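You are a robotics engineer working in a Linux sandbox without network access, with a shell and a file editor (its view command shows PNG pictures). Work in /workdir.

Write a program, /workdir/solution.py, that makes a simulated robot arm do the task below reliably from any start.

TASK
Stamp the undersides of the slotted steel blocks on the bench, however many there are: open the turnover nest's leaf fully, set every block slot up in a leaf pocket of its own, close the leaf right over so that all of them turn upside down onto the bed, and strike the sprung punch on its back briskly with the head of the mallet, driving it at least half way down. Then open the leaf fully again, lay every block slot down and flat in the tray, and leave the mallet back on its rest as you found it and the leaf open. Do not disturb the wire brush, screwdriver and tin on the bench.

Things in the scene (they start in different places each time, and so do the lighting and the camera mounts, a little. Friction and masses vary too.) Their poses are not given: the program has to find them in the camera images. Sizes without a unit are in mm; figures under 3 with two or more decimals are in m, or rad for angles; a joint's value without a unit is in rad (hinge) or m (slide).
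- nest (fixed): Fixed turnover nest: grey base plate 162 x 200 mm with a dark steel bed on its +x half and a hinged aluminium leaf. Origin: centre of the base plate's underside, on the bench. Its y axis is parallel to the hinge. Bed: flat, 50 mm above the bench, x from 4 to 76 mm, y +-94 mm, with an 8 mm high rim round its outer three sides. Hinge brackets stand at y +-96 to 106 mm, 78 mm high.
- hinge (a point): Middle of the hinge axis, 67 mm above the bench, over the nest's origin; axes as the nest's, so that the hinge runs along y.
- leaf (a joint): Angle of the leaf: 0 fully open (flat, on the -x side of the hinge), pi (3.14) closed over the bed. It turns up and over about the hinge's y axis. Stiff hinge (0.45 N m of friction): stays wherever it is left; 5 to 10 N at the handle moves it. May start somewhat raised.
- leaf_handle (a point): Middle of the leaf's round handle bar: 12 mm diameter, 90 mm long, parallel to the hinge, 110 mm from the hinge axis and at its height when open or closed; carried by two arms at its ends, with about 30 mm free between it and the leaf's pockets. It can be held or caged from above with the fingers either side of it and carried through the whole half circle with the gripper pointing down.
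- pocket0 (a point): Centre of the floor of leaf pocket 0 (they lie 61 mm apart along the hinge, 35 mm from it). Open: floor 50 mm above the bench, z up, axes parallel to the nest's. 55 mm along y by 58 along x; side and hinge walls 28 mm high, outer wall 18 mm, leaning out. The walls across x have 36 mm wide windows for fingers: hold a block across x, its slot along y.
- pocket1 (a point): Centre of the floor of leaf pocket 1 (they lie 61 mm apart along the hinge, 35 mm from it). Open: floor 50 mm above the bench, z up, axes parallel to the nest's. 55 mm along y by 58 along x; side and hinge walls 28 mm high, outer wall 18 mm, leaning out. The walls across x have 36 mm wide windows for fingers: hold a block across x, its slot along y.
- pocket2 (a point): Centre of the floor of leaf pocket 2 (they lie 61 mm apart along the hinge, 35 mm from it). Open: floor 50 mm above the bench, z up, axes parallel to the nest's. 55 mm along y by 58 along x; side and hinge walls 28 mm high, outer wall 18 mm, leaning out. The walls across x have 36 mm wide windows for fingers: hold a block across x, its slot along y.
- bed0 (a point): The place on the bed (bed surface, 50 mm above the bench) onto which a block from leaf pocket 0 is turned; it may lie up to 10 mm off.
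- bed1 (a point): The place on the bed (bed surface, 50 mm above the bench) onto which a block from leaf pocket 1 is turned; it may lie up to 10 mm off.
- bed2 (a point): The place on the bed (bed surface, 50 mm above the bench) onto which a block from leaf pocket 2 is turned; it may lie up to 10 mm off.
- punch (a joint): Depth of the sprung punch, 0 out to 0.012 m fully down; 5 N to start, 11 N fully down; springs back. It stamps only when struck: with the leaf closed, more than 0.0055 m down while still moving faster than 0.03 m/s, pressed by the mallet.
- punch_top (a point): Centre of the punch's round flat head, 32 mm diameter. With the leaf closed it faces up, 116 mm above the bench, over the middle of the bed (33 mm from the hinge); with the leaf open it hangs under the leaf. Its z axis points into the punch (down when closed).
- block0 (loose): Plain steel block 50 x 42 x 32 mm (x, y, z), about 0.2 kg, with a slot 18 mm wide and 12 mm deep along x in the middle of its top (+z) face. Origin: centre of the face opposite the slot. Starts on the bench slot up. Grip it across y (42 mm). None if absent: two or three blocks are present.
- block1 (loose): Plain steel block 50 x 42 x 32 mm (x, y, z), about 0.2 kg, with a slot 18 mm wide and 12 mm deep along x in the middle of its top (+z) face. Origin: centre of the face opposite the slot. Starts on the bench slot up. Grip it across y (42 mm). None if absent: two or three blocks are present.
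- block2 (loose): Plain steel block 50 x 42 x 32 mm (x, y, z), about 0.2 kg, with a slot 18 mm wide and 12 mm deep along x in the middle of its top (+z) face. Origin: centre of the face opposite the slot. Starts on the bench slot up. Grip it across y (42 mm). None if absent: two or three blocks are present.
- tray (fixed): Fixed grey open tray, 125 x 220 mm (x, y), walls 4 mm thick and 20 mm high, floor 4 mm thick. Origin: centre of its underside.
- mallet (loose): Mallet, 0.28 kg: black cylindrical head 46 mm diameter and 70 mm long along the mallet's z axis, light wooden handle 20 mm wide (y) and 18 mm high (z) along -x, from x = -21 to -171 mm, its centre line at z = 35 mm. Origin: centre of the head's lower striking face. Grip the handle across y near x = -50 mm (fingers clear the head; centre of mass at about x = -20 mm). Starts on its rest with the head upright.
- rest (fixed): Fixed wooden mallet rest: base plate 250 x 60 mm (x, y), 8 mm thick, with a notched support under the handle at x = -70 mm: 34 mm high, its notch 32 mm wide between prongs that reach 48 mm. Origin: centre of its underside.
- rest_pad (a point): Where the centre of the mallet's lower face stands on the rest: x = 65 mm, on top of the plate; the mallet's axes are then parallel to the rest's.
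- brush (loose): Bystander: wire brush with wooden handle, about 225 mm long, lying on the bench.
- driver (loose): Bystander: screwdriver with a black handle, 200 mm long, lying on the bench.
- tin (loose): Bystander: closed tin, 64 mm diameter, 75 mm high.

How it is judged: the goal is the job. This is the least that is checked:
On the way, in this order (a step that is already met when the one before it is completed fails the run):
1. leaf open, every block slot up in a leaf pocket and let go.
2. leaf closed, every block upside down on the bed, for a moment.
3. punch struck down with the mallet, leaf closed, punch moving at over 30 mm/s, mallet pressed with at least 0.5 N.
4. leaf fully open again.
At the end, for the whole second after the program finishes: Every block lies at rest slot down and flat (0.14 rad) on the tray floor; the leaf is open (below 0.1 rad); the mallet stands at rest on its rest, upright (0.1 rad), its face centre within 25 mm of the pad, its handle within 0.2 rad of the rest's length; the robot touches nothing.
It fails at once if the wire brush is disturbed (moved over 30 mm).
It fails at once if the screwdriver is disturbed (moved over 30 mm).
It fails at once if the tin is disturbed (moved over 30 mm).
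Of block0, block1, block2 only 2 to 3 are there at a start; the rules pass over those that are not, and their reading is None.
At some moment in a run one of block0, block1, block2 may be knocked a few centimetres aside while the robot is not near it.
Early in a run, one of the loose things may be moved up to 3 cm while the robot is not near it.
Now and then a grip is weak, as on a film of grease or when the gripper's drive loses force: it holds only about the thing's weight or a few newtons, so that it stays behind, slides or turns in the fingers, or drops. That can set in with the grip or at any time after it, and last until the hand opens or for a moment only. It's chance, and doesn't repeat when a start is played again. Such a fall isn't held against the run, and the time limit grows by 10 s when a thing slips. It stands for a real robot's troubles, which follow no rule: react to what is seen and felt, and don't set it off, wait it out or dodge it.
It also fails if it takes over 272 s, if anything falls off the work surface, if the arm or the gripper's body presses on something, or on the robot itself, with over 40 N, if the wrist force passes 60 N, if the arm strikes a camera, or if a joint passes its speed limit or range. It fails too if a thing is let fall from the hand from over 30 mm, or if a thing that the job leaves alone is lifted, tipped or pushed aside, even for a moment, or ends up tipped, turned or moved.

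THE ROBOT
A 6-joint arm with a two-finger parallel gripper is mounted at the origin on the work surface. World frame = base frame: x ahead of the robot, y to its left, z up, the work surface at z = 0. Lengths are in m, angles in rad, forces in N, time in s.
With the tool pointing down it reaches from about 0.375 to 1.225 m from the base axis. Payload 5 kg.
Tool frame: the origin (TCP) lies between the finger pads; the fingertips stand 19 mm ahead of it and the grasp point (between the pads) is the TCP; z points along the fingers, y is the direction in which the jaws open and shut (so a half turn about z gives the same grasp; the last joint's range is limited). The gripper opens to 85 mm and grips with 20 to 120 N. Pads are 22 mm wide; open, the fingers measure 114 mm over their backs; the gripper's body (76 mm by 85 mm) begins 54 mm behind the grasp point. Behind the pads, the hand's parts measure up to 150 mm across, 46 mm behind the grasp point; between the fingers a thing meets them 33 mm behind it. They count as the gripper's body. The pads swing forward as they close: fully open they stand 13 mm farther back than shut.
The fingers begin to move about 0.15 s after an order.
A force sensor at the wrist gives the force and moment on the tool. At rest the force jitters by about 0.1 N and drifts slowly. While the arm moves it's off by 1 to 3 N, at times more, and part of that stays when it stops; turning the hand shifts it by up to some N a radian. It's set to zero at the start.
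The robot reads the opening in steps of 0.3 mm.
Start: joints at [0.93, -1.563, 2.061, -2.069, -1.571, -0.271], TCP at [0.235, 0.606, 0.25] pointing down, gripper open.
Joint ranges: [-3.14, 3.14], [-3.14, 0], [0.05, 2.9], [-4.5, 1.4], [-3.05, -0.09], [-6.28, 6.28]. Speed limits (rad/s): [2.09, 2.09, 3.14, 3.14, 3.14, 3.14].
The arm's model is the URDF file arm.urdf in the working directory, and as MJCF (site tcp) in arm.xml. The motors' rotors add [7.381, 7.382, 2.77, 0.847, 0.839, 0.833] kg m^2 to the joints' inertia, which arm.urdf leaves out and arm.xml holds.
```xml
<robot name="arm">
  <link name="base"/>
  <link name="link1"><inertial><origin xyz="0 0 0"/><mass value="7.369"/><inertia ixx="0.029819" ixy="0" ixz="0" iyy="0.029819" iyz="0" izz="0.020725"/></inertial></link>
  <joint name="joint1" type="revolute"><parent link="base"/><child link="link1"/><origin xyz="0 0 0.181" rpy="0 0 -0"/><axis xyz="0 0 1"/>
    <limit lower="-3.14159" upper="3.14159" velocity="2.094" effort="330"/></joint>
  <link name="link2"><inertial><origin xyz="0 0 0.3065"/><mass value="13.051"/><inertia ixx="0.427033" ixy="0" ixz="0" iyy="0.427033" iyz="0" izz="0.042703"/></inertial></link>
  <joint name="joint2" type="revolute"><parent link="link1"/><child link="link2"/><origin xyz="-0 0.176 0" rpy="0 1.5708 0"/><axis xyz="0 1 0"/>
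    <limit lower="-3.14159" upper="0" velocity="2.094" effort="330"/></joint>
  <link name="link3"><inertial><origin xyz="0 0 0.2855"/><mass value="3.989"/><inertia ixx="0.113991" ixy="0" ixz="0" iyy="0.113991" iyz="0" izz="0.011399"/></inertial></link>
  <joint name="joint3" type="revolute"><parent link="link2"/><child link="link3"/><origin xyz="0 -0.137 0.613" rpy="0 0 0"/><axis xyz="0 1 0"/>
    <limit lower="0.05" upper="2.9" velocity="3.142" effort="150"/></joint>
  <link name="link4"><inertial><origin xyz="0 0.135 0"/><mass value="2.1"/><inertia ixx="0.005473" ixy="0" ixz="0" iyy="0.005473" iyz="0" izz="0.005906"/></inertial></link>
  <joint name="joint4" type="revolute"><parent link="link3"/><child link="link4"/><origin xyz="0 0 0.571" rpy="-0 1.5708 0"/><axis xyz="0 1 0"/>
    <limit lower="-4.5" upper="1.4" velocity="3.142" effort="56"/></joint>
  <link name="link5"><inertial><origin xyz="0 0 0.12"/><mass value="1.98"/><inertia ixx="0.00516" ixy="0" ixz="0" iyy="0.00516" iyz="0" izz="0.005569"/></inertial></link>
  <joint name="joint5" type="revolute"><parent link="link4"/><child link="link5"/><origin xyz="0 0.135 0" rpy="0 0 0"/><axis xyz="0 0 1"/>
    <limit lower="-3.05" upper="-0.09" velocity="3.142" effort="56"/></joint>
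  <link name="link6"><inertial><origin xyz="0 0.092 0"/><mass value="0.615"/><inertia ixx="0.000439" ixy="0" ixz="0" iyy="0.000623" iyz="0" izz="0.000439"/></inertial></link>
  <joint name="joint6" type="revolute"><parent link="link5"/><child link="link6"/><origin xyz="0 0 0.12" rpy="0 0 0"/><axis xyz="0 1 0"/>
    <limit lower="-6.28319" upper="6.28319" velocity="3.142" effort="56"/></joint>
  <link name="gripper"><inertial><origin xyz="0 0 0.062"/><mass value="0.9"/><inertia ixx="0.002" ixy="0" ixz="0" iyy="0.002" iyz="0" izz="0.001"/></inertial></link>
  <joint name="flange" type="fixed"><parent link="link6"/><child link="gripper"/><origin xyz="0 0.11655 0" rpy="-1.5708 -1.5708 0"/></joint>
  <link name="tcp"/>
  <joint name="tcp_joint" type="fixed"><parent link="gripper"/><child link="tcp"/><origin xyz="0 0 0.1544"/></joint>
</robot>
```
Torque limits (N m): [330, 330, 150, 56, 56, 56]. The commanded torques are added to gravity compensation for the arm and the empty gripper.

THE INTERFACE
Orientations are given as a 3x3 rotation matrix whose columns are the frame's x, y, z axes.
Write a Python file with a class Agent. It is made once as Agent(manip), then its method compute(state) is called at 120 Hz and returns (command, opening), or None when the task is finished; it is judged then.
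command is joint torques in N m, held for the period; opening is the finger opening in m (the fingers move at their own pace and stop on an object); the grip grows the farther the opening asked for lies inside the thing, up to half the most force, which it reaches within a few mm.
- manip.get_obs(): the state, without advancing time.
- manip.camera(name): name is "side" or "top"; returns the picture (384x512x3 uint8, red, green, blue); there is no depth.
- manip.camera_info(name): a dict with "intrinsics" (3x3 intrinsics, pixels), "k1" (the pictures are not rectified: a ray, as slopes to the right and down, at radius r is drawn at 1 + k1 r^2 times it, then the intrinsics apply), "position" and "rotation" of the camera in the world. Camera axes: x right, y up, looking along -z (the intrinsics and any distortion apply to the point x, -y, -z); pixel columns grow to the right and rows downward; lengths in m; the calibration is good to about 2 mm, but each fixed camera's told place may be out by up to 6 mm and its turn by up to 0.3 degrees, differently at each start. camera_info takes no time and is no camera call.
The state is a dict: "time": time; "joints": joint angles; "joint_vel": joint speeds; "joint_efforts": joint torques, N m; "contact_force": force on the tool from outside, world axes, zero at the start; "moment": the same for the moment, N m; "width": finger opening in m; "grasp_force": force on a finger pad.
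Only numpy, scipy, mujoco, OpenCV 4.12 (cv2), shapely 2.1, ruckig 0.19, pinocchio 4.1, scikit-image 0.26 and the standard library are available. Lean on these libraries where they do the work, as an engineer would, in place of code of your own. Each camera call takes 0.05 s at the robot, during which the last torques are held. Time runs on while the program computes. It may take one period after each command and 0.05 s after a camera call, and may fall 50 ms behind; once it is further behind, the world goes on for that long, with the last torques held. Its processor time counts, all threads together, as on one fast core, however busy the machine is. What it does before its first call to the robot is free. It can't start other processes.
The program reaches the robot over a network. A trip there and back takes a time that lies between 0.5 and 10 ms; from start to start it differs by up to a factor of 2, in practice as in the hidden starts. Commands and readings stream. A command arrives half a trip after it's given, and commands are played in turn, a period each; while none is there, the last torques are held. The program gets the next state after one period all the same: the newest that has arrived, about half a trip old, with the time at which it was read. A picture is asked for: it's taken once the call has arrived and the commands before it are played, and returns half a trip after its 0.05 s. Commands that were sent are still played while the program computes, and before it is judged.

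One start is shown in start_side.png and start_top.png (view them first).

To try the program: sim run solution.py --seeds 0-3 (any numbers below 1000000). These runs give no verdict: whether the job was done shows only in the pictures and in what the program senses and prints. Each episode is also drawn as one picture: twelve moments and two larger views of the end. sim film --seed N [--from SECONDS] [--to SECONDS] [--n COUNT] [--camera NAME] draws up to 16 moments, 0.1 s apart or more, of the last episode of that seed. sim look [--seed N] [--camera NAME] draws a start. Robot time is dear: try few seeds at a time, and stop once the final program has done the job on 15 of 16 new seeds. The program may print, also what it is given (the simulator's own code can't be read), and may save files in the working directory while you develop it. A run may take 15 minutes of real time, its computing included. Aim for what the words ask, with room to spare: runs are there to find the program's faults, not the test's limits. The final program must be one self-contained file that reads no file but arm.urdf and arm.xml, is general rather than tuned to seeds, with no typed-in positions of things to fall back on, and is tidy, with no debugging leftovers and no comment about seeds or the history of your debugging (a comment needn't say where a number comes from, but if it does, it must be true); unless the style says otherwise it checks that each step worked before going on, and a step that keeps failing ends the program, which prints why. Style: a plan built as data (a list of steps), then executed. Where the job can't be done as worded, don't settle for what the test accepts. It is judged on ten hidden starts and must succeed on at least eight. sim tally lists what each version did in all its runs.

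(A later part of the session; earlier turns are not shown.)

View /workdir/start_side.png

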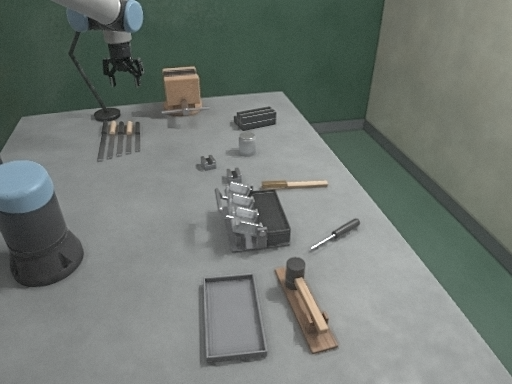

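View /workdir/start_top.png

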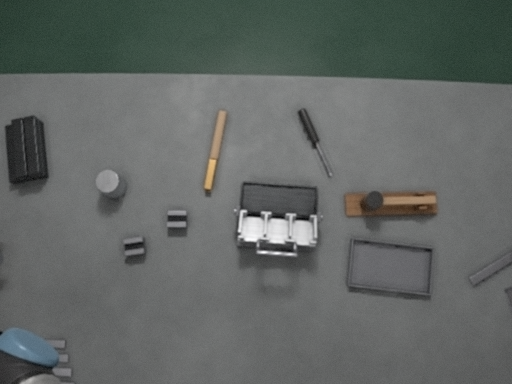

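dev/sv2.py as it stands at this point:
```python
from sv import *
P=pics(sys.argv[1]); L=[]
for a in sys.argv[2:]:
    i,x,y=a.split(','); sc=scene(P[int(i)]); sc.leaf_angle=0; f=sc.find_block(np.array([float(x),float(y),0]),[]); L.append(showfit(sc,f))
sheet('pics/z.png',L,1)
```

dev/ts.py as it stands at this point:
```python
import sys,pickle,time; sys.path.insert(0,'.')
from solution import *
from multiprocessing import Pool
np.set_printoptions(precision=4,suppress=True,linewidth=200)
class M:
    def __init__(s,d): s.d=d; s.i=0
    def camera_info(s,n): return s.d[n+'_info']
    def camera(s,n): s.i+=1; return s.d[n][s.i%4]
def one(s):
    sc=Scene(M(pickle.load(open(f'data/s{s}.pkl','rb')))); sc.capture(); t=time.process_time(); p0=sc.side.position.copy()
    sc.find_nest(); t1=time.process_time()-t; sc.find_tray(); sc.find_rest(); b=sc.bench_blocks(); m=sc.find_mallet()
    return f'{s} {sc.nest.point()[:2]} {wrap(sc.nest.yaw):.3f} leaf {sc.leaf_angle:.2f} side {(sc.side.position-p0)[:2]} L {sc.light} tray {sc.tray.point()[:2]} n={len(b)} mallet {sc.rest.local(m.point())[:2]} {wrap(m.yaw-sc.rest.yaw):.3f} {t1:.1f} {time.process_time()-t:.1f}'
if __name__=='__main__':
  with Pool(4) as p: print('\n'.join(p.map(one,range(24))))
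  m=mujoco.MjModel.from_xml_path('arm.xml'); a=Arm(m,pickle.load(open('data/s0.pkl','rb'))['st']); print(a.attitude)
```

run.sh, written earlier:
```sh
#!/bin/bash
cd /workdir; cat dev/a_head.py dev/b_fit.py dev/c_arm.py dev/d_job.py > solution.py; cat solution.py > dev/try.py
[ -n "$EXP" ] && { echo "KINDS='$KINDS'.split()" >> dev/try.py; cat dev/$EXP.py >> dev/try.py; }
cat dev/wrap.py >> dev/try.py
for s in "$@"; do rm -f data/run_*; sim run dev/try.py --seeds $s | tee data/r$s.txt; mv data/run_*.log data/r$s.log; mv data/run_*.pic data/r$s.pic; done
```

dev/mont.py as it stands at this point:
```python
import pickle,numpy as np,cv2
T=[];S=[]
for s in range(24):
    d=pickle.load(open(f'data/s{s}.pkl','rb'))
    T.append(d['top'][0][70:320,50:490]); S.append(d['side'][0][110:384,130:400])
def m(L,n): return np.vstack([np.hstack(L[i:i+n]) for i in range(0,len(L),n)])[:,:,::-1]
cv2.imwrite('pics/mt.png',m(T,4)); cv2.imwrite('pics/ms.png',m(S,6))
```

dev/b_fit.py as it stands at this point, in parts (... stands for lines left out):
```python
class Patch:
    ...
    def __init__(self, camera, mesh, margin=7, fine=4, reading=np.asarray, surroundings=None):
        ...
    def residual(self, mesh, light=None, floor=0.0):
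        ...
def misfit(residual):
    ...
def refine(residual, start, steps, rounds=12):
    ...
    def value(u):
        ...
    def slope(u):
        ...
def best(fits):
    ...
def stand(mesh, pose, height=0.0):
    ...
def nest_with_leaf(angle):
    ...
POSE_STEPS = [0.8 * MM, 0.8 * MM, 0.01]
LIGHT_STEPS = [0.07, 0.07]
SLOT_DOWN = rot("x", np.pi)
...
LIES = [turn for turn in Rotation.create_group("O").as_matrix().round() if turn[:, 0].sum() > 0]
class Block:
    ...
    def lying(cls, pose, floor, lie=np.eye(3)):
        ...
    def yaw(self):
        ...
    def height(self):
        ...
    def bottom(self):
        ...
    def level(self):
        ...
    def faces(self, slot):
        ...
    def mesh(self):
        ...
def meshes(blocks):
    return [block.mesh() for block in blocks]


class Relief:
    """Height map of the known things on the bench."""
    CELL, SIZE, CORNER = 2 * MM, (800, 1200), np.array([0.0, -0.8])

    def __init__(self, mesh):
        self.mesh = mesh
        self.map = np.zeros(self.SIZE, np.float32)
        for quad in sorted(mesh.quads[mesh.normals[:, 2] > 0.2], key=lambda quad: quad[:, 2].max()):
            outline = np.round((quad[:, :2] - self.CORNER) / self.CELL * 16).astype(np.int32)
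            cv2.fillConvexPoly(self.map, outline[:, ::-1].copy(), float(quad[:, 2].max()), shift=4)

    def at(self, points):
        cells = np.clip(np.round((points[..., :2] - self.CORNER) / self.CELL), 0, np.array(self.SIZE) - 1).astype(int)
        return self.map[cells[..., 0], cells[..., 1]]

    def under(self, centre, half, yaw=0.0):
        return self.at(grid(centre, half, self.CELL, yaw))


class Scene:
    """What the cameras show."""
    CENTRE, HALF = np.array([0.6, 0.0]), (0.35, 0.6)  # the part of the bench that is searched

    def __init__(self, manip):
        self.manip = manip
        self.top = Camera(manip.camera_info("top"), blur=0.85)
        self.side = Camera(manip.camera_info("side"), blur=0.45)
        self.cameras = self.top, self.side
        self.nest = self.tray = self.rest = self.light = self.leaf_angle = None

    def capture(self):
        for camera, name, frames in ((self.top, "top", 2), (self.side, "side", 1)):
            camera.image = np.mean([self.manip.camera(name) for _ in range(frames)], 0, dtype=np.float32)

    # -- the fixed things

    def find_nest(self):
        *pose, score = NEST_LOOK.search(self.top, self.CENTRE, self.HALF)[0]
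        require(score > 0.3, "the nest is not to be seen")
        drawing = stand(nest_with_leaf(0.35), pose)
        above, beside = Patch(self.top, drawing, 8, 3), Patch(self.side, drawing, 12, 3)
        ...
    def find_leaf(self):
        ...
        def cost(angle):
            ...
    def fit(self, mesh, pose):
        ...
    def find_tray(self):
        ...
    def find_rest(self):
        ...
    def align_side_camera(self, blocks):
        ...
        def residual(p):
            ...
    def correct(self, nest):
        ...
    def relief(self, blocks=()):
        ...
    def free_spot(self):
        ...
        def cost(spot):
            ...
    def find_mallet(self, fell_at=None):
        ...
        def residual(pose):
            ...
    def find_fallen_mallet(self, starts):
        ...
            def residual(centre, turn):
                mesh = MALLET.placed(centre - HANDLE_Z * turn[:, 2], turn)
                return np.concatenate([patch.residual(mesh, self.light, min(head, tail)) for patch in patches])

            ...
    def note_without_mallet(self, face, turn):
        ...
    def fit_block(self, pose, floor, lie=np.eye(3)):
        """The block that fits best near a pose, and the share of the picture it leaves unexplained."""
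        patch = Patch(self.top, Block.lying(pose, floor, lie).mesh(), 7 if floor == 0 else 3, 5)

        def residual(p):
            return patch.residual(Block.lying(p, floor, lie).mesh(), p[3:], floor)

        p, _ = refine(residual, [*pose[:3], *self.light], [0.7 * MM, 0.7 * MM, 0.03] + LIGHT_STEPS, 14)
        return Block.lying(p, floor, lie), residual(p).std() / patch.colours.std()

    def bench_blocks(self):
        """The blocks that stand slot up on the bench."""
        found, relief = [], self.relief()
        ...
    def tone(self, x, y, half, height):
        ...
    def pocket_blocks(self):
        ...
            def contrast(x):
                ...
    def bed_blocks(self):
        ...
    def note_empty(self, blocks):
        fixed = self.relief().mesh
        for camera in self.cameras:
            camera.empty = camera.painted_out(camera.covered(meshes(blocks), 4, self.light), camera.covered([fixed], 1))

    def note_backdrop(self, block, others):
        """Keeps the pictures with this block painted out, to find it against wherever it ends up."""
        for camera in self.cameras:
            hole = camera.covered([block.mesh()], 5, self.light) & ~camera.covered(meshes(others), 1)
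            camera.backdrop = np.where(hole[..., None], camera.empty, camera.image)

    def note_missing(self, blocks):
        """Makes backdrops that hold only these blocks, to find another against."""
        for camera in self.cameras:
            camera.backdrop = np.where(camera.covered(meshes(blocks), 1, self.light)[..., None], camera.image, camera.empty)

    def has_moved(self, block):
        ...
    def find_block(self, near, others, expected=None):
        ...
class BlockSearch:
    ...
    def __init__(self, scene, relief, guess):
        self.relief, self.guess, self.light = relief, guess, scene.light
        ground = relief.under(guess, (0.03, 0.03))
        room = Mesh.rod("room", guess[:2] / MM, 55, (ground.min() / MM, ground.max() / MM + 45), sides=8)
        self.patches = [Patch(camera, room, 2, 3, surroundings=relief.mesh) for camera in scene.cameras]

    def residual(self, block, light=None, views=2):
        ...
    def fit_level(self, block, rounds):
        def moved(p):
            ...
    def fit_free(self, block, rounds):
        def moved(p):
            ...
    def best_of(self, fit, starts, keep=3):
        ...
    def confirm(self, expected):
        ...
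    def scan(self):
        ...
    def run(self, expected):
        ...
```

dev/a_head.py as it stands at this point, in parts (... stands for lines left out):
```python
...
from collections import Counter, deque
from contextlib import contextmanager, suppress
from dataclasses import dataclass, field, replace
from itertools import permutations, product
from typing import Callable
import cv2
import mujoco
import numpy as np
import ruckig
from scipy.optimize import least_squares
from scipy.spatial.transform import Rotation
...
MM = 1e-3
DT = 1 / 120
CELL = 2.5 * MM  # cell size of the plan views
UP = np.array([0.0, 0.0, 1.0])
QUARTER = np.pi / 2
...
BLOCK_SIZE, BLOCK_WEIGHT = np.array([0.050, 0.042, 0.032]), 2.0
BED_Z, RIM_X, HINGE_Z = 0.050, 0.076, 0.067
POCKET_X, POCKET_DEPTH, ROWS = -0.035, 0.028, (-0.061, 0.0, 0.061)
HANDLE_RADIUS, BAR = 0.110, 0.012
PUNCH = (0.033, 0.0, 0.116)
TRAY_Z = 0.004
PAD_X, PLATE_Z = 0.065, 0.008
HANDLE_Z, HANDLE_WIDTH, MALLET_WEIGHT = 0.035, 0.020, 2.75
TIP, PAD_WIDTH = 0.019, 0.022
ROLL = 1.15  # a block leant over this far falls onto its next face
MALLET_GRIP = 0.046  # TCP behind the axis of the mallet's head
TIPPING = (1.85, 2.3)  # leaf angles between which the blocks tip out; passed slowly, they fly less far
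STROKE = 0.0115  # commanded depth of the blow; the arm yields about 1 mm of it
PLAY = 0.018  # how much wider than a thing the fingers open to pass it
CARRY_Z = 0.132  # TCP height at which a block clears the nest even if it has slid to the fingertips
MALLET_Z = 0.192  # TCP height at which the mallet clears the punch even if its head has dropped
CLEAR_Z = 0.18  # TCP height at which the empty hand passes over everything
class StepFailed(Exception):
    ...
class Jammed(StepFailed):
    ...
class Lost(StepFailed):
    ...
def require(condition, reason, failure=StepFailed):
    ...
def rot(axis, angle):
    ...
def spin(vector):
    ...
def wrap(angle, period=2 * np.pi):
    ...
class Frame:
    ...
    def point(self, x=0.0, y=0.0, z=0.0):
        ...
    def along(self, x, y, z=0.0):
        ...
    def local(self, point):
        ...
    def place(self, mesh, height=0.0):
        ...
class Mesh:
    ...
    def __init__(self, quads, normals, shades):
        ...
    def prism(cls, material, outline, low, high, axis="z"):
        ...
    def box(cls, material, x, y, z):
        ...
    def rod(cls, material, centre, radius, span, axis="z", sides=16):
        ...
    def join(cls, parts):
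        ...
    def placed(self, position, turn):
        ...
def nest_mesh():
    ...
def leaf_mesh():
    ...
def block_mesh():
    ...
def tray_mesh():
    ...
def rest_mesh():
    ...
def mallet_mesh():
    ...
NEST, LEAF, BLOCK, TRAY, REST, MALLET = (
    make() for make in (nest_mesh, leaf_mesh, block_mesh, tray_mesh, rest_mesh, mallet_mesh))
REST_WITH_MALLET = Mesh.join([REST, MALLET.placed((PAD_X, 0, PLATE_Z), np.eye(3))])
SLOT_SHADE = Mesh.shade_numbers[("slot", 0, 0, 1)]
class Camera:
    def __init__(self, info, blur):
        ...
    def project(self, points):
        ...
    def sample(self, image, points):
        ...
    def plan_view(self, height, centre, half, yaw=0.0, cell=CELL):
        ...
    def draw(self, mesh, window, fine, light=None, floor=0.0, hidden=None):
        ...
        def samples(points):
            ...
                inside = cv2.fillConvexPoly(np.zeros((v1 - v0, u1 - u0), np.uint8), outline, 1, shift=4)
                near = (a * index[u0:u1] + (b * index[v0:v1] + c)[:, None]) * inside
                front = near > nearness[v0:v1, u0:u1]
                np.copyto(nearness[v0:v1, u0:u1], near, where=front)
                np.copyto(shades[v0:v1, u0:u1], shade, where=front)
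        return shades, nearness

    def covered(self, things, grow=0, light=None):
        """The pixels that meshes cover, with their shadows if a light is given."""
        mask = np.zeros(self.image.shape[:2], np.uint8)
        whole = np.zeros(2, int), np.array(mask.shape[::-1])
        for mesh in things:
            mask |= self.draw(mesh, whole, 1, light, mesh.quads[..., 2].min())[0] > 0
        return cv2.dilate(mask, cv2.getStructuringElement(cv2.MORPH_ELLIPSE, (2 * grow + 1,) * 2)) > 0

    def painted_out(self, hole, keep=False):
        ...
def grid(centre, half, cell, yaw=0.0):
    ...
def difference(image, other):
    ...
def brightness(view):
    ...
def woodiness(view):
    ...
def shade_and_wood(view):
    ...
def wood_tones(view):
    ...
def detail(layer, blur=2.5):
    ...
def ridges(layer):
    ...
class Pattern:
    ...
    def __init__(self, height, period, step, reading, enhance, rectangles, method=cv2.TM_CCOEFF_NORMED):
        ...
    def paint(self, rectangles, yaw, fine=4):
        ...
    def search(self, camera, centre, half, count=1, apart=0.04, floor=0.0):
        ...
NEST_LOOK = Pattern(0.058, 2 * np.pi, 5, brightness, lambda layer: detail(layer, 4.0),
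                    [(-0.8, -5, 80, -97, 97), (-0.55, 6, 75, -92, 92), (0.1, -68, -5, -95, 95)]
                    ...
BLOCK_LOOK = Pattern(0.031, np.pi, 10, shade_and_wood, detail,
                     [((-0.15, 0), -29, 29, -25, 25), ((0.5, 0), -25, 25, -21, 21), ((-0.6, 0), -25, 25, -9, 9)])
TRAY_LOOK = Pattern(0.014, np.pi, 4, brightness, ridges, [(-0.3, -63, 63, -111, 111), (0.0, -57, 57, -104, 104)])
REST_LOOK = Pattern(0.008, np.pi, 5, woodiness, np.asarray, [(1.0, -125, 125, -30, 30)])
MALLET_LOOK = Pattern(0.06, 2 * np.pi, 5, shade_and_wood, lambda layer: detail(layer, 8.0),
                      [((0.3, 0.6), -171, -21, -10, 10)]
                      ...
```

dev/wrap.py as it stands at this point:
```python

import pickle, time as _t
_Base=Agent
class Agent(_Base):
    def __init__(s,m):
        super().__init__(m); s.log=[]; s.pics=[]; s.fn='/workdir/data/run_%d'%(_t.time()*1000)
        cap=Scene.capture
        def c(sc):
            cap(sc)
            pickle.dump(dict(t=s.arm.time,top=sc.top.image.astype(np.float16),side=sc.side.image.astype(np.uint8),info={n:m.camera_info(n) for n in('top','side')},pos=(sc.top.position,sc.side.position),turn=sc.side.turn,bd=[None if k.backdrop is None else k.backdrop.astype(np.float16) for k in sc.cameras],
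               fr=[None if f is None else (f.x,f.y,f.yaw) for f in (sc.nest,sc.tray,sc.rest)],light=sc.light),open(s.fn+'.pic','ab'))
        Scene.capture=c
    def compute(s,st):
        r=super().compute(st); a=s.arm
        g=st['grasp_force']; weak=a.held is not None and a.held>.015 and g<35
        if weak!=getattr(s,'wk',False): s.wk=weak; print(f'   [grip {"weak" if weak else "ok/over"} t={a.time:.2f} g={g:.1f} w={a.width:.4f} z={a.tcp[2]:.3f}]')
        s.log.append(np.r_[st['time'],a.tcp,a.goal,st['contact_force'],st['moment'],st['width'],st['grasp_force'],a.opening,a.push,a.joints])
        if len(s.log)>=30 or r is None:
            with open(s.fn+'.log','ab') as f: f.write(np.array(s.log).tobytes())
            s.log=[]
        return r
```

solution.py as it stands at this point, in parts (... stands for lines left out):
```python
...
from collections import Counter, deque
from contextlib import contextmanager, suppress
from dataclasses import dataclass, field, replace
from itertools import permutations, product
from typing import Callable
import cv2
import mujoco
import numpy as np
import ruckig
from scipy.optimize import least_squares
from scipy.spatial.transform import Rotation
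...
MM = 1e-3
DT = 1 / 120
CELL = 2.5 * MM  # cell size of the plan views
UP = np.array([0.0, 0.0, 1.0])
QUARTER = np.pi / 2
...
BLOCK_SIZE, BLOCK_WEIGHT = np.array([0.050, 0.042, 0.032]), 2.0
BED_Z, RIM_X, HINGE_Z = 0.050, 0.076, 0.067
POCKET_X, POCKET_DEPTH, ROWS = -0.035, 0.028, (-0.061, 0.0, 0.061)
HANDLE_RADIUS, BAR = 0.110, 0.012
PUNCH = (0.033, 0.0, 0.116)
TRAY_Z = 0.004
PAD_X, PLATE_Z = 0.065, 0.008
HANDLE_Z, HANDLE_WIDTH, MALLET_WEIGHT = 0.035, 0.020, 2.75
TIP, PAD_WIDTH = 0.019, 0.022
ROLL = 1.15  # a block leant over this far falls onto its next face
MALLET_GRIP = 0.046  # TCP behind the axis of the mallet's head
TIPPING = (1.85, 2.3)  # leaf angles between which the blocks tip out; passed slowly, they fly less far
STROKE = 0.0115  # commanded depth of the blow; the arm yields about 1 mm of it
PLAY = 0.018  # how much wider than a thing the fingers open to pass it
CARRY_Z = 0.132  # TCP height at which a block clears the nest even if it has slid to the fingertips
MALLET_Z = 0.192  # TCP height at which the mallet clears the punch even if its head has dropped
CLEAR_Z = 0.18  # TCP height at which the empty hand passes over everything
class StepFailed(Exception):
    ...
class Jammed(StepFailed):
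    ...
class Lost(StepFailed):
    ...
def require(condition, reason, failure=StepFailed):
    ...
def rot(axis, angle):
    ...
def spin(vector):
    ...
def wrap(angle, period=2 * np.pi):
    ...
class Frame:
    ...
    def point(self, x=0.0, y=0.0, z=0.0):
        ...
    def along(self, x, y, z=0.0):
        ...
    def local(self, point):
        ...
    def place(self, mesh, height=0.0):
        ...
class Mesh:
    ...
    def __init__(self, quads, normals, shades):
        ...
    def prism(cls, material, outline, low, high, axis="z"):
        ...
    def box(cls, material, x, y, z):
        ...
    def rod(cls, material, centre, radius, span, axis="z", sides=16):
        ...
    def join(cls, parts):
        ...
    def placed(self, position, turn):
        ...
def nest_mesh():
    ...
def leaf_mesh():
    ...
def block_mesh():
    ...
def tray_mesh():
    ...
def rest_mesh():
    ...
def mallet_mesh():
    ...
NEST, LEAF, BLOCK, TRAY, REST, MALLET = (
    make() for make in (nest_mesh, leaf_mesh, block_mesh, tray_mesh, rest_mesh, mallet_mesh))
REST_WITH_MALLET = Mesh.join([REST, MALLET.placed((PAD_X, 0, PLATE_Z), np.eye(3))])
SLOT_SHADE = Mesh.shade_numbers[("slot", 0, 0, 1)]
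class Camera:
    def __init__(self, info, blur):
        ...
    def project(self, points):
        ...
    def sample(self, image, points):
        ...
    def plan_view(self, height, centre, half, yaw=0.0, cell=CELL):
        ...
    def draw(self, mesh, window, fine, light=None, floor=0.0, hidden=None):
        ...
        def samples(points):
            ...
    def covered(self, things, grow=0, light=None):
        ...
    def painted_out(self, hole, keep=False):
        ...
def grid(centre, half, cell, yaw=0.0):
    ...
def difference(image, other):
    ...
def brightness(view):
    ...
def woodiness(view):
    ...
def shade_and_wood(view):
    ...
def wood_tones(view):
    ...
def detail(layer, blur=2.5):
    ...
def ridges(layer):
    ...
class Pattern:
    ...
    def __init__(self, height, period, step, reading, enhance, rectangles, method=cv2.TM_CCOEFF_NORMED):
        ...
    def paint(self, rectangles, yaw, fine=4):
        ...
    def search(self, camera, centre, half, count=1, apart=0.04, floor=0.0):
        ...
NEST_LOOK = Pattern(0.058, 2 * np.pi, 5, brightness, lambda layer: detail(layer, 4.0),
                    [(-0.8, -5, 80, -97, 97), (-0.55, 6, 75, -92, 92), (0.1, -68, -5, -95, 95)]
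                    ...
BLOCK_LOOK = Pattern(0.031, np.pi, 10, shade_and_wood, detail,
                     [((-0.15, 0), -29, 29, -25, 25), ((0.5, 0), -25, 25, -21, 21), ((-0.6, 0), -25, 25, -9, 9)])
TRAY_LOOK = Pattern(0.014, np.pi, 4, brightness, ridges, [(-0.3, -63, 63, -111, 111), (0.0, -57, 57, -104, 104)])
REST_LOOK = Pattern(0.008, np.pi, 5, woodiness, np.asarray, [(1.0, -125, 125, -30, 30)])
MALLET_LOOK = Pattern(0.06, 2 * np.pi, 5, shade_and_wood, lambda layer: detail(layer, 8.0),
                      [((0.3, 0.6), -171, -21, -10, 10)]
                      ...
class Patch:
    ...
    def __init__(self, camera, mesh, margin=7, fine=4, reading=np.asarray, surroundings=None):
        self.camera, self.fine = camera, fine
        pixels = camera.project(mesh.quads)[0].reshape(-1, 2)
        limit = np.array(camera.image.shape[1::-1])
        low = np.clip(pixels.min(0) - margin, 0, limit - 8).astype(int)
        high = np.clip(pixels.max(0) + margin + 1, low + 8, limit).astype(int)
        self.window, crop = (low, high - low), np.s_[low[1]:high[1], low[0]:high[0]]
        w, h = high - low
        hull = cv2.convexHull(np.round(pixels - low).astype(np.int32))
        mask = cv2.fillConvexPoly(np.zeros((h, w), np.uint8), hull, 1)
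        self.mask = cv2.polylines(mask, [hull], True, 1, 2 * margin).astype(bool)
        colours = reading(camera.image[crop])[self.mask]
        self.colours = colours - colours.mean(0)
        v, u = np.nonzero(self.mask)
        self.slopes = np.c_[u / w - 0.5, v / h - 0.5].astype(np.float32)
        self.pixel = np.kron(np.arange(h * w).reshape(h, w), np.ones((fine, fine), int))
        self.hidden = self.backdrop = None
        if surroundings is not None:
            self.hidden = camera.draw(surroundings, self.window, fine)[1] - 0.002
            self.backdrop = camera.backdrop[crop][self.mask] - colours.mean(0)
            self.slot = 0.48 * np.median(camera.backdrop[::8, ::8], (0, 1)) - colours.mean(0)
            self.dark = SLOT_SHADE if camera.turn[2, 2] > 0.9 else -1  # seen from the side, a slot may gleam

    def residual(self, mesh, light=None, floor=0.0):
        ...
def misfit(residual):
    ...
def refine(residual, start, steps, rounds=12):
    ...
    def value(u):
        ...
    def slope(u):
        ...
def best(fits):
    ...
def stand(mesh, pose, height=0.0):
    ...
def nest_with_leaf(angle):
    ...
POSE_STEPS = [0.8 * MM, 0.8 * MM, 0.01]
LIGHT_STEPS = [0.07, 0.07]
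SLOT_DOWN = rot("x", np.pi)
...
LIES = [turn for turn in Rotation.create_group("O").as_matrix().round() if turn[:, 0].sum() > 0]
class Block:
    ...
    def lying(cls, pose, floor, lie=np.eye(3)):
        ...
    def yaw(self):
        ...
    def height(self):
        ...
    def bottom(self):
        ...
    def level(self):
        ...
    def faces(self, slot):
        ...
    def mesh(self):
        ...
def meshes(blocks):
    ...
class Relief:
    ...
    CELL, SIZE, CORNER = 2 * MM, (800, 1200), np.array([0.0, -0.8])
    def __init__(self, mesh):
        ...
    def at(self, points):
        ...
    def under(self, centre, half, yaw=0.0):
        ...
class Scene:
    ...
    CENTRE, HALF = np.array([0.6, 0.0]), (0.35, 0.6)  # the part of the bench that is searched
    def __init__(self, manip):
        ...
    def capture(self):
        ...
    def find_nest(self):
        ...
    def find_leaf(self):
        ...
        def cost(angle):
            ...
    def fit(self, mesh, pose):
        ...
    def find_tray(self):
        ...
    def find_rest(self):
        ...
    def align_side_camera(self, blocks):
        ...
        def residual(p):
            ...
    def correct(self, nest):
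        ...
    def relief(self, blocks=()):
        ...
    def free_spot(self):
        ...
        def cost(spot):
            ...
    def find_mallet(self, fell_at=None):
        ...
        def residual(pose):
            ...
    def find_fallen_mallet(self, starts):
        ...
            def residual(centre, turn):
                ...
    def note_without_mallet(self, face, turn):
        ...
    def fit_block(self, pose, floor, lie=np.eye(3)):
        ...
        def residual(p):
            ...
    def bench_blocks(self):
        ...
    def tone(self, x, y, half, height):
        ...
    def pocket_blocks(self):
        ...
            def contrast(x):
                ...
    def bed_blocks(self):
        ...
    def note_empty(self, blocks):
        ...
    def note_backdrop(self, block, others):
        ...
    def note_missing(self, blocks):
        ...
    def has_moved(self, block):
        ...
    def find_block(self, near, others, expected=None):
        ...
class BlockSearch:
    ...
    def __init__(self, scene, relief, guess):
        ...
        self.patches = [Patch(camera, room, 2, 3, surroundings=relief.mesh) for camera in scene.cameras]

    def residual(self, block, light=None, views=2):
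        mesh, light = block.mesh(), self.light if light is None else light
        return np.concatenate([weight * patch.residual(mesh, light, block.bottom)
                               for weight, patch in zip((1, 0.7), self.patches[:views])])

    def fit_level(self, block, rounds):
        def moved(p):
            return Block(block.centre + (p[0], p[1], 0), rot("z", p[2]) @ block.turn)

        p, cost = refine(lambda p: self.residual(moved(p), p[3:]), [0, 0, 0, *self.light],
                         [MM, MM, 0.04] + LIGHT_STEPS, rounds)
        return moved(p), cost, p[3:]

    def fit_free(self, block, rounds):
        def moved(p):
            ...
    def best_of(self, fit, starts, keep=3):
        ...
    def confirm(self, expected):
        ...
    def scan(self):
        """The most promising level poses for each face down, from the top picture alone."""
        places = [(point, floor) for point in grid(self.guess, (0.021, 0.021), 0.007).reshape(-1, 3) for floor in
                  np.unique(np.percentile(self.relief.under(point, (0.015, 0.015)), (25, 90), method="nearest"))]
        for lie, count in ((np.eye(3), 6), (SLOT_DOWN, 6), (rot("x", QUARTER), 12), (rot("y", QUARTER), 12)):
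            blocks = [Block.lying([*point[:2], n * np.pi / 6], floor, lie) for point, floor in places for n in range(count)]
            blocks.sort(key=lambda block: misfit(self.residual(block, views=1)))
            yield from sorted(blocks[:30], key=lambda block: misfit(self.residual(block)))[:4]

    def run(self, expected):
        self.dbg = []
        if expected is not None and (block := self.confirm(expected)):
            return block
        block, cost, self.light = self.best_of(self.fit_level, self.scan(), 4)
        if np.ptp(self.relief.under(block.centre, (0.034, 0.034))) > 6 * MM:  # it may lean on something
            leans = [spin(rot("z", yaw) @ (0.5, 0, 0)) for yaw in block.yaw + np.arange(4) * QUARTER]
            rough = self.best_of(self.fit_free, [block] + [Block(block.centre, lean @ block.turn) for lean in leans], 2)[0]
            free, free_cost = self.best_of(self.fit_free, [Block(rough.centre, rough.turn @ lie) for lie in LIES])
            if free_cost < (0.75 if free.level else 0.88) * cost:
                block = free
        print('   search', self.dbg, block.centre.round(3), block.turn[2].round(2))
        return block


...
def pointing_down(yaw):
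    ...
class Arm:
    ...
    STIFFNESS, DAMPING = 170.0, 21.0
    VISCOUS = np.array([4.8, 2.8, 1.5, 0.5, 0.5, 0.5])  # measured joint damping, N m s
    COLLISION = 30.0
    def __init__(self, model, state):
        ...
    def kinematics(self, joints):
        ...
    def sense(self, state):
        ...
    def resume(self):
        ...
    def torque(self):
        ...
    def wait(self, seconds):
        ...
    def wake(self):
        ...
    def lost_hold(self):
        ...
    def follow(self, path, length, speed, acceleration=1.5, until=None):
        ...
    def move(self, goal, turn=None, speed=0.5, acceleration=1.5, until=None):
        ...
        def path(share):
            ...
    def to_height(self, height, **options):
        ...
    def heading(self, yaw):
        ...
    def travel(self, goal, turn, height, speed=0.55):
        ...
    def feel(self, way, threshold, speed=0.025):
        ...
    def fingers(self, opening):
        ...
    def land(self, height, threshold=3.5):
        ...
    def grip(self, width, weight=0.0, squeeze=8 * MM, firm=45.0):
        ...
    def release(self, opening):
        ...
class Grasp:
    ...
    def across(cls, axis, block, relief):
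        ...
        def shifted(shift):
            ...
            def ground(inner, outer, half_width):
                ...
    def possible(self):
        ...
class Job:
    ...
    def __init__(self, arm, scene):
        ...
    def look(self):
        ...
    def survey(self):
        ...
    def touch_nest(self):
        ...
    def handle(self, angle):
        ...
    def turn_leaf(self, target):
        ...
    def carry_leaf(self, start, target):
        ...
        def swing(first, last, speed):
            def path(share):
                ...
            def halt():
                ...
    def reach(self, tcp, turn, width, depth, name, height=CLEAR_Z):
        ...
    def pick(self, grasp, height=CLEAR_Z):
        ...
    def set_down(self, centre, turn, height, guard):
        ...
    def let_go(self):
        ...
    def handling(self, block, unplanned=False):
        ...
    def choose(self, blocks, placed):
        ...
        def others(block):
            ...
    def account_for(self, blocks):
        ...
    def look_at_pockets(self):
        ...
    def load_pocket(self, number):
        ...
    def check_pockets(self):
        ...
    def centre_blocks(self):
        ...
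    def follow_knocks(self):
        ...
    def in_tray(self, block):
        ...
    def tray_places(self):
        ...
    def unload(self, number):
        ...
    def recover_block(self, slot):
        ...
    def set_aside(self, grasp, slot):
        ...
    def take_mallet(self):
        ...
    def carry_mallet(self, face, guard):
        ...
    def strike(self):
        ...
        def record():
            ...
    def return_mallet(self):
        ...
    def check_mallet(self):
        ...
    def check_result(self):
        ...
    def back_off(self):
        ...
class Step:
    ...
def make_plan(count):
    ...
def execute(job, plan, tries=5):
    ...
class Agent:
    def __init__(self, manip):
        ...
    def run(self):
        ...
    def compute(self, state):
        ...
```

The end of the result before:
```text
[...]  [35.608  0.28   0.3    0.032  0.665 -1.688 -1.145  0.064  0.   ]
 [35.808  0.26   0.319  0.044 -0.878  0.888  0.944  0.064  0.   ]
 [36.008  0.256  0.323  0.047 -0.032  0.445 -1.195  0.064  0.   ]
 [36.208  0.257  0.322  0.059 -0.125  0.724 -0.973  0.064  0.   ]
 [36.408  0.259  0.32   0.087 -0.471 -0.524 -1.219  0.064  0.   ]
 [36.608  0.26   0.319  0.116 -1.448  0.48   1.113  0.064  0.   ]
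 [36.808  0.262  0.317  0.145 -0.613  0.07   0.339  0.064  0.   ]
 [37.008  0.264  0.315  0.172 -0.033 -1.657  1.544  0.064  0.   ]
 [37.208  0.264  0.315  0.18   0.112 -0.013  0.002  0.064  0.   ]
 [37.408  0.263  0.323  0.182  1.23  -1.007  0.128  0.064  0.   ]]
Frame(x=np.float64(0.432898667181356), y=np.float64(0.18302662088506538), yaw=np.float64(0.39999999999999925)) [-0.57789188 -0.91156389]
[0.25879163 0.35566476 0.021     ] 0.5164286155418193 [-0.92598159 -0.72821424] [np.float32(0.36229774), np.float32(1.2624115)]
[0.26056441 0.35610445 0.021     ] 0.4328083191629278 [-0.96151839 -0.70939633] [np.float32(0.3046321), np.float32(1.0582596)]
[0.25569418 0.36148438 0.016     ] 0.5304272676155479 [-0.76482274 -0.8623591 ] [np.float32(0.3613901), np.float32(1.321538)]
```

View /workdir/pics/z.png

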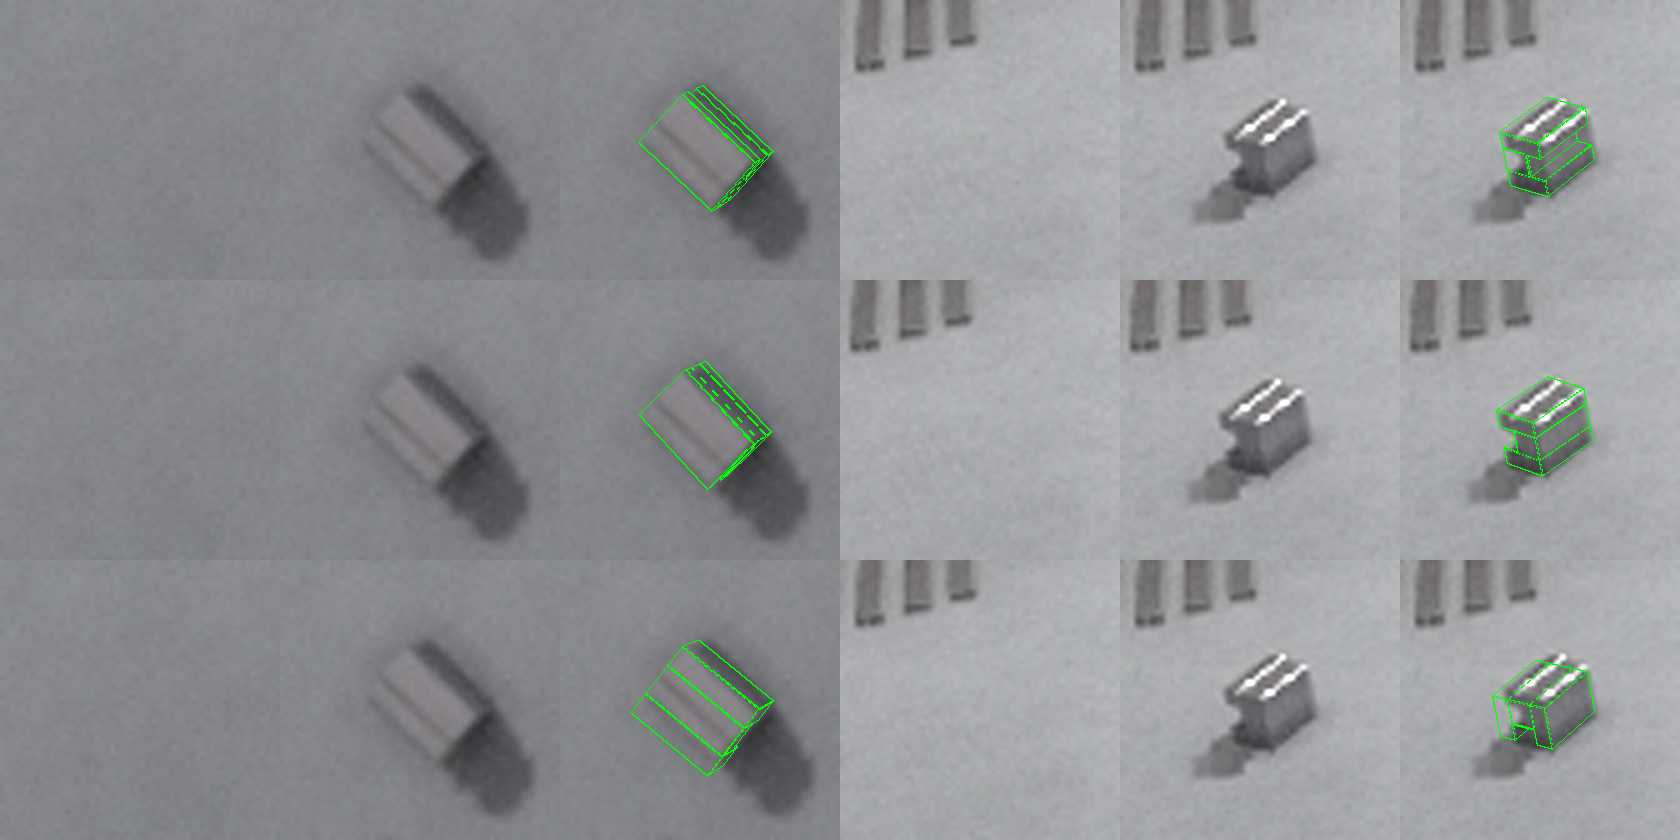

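```bash
cd /workdir; python - <<'E'
s=open('dev/b_fit.py').read()
s=s.replace('''        colours = reading(camera.image[crop])[self.mask]
''','''        usual = None if surroundings is None else np.median(camera.backdrop[::8, ::8], (0, 1))
        glint = np.inf if usual is None else 1.4 * usual
        colours = reading(np.minimum(camera.image[crop], glint))[self.mask]
''').replace("camera.backdrop[crop][self.mask] - colours","np.minimum(camera.backdrop[crop], glint)[self.mask] - colours").replace("0.48 * np.median(camera.backdrop[::8, ::8], (0, 1))","0.48 * usual")
a=s.index("    def fit_level");b=s.index("    def scan")
s=s[:a]+'''    def fit_level(self, block, rounds, coarse=1.0):
        def moved(p):
            return Block(block.centre + (p[0], p[1], 0), rot("z", p[2]) @ block.turn)

        p, cost = refine(lambda p: self.residual(moved(p), p[3:]), [0, 0, 0, *self.light],
                         coarse * np.array([MM, MM, 0.04] + LIGHT_STEPS), rounds)
        return moved(p), cost, p[3:]

    def fit_free(self, block, rounds, coarse=1.0):
        def moved(p):
            return Block(block.centre + p[:3], spin(p[3:]) @ block.turn)

        p, cost = refine(lambda p: self.residual(moved(p)), np.zeros(6),
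                         coarse * np.array([MM, MM, 1.5 * MM, 0.06, 0.06, 0.05]), rounds)
        return moved(p), cost

    def best_of(self, fit, starts, keep=3):
        """Fits all starts roughly and the best of them well."""
        rough = sorted((fit(start, 6, 2.0) for start in starts), key=lambda result: result[1])
        fine = [fit(result[0], 10) for result in rough[:keep]]
        self.dbg += [(f[0].turn[2].round(1).tolist(), round(float(f[1]), 3)) for f in fine] + ['|']
        return best(fine)

    def best_lie(self, block):
        """The best fit among all ways of lying level in the place of this block."""
        side = block.turn[:, np.abs(block.turn[2]).argmin()]
        pose = [*block.centre[:2], np.arctan2(side[1], side[0])]
        return self.best_of(self.fit_level, [Block.lying(pose, block.bottom, lie) for lie in LIES])

    def confirm(self, expected):
        """The expected block, unless it fits badly or worse than one lying another way."""
        block, cost, self.light = self.best_of(self.fit_level, [expected])
        bare, rival = misfit(self.residual(Block(-UP, np.eye(3)))), self.best_lie(block)[1]
        print('   confirm', round(cost, 3), round(rival, 3), round(bare, 3))
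        return block if cost < min(1.1 * rival, 0.6 * bare) else None

'''+s[b:]
s=s.replace('''self.best_of(self.fit_level, self.scan(), 4)
''','''first = self.best_of(self.fit_level, self.scan())
        block, cost, self.light = best([first, self.best_lie(block)])
''').replace("for block: misfit","for block: misfit").replace("misfit(self.residual(block)))[:4]","misfit(self.residual(block)))[:3]")
open('dev/b_fit.py','w').write(s)
E
cat dev/a_head.py dev/b_fit.py dev/c_arm.py dev/d_job.py > solution.py
time OMP_NUM_THREADS=1 python dev/sv2.py 3 3,.28,.3 5,.28,.3 6,.28,.3 7,.28,.3;  sim film --seed 3 --from 35.4 --to 38.7 --n 12 --camera top
```

View /workdir/pics/part_3_3.png

```text
   search [([0.0, 0.0, -1.0], 0.514), ([0.0, 0.0, -1.0], 0.491), ([0.0, 1.0, 0.0], 0.621), '|', ([0.0, 1.0, 0.0], 0.32), ([1.0, 0.0, 0.0], 0.369), ([0.0, -1.0, 0.0], 0.464), '|'] [0.261 0.356 0.021] [0. 1. 0.]
   search [([0.0, 0.0, -1.0], 0.536), ([0.0, 0.0, -1.0], 0.513), ([-1.0, 0.0, 0.0], 0.64), '|', ([0.0, 1.0, 0.0], 0.343), ([1.0, 0.0, 0.0], 0.387), ([0.0, -1.0, 0.0], 0.47), '|'] [0.26  0.357 0.021] [0. 1. 0.]
   search [([0.0, 0.0, -1.0], 0.537), ([0.0, 0.0, -1.0], 0.512), ([-1.0, 0.0, 0.0], 0.643), '|', ([0.0, 1.0, 0.0], 0.335), ([1.0, 0.0, 0.0], 0.387), ([0.0, -1.0, 0.0], 0.494), '|'] [0.259 0.357 0.021] [0. 1. 0.]
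   search [([0.0, 0.0, -1.0], 0.531), ([0.0, 0.0, -1.0], 0.517), ([-1.0, 0.0, 0.0], 0.636), '|', ([0.0, 1.0, 0.0], 0.327), ([1.0, 0.0, 0.0], 0.383), ([0.0, -1.0, 0.0], 0.474), '|'] [0.26  0.357 0.021] [0. 1. 0.]
picture: /workdir/pics/part_3_3.png

real	0m12.577s
user	0m12.448s
sys	0m0.117s
```

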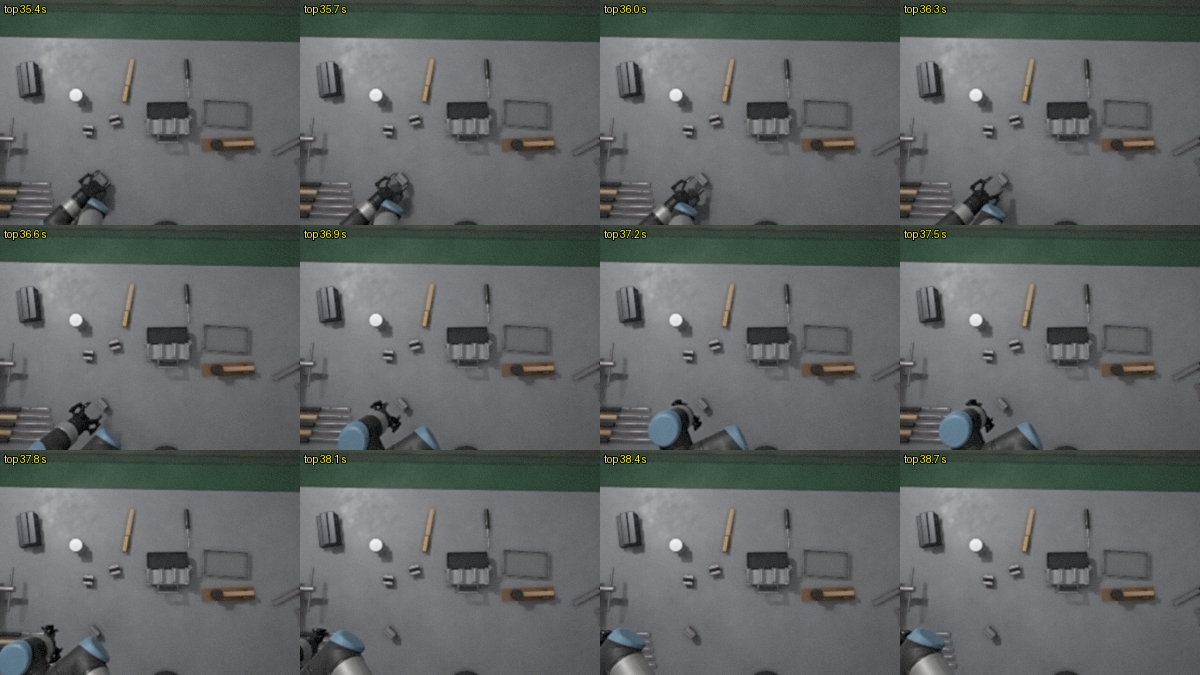

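```bash
cd /workdir; cat > dev/t5.py <<'E'
from ts import *
def one(s):
    sc=Scene(M(pickle.load(open(f'data/s{s}.pkl','rb')))); sc.capture(); sc.find_nest(); sc.find_tray(); sc.find_rest(); o=[]
    for b in sc.bench_blocks():
        patch=Patch(sc.top,b.mesh(),12,4); m=b.mesh()
        l,_=refine(lambda l:patch.residual(m,l),sc.light,[.08,.08],15); o.append(np.r_[b.centre[:2]-sc.nest.point()[:2],l-sc.light])
    return o
with Pool(4) as p: R=p.map(one,range(24))
print([len(r) for r in R]); A=np.array(sum(R,[])); print(np.median(A[:,3]/A[:,1]),np.percentile(A[:,3]/A[:,1],[10,25,75,90]),np.median(A[:,2:],0),np.median(A[:,:2],0))
E
OMP_NUM_THREADS=1 python dev/t5.py
```

```text
[2, 3, 2, 3, 2, 3, 3, 3, 2, 3, 2, 3, 3, 3, 3, 3, 3, 3, 2, 3, 2, 2, 3, 2]
0.4616020937367228 [-0.0007  0.284   1.      1.3468] [-0.0405  0.1534] [-0.074   0.2552]
```

```bash
cd /workdir; python - <<'E'
s=open('dev/b_fit.py').read()
s=s.replace('''    # -- the fixed things
''','''    def light_at(self, point):
        """Shadows fan out from a lamp about 2 m up; self.light holds for the nest."""
        return self.light + (point[:2] - self.nest.point()[:2]) / 2.0

    # -- the fixed things
''')
s=s.replace("[*pose[:3], *self.light], [0.7","[*pose[:3], *self.light_at(np.array(pose))], [0.7").replace("relief, guess, scene.light\n","relief, guess, scene.light_at(guess)\n")
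s=s.replace("camera.covered(meshes(blocks), 4, self.light)","camera.covered(meshes(blocks), 4, self.light_at)").replace("5, self.light) & ~","5, self.light_at) & ~").replace("camera.covered(meshes(blocks), 1, self.light)","camera.covered(meshes(blocks), 1, self.light_at)")
s=s.replace("patch.residual(mesh, self.light, min(head, tail))","patch.residual(mesh, self.light_at(centre), min(head, tail))")
open('dev/b_fit.py','w').write(s)
s=open('dev/a_head.py').read()
s=s.replace("grow=0, light=None):","grow=0, light_at=None):").replace("with their shadows if a light is given","with their shadows if the light is given").replace("            mask |= self.draw(mesh","            light = light_at(mesh.quads[0, 0]) if light_at else None\n            mask |= self.draw(mesh")
open('dev/a_head.py','w').write(s)
s=open('dev/wrap.py').read()
s=s.replace("        s.log.append(","        if s.log and st['time']-s.log[-1][0]>2.5: print(f'   [computed {st[\"time\"]-s.log[-1][0]:.1f} s]')\n        s.log.append(")
open('dev/wrap.py','w').write(s)
E
EXP=exp KINDS='flip divider traywall rim' dev/run.sh 4
```

```text
seed 4: ran (65.93 s, 10.99 s of it while the program computed)
  peaks (forces smoothed over 0.04 s; joint_speed as a share of its limit): {'wrist_N': 18.59, 'joint_speed': 0.78}
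  printed:
      0.0 s  survey the bench: done
       [computed 3.3 s]
    corr [0.0093 0.0013 0.0071]
     16.0 s  touch the nest: done
     25.0 s  open the leaf: done
       search [([0.0, 0.0, 1.0], 0.314), ([0.0, 0.0, 1.0], 0.317), ([0.0, 0.0, 1.0], 0.317), '|', ([0.0, 0.0, 1.0], 0.311), ([1.0, 0.0, 0.0], 0.585), ([1.0, 0.0, 0.0], 0.57), '|'] [0.432 0.282 0.016] [0. 0. 1.]
       [computed 2.9 s]
       confirm 0.377 0.305 0.86
       search [([0.0, -1.0, 0.0], 0.377), '|', ([1.0, 0.0, 0.0], 0.305), ([0.0, 0.0, -1.0], 0.344), ([0.0, -1.0, 0.0], 0.377), '|', ([-1.0, 0.0, 0.0], 0.311), ([-1.0, 0.0, 0.0], 0.327), ([0.0, 1.0, 0.0], 0.359), '|', ([1.0, 0.0, 0.0], 0.302), ([0.0, 0.0, -1.0], 0.334), ([1.0, 0.0, 0.0], 0.377), '|'] [0.283 0.297 0.025] [1. 0. 0.]
       [computed 3.5 s]
     53.4 s  misplace flip: the fingers closed to 49 mm, not 42
     56.5 s  misplace flip: only 1 of 2 blocks are to be seen
     58.7 s  misplace flip: only 1 of 2 blocks are to be seen
     61.0 s  misplace flip: only 1 of 2 blocks are to be seen
     63.2 s  misplace flip: only 1 of 2 blocks are to be seen
    Giving up: 'misplace flip' failed 5 times, last because only 1 of 2 blocks are to be seen.
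seed 4 drawn, picture: /workdir/pics/film_36_4.png
1 run
```

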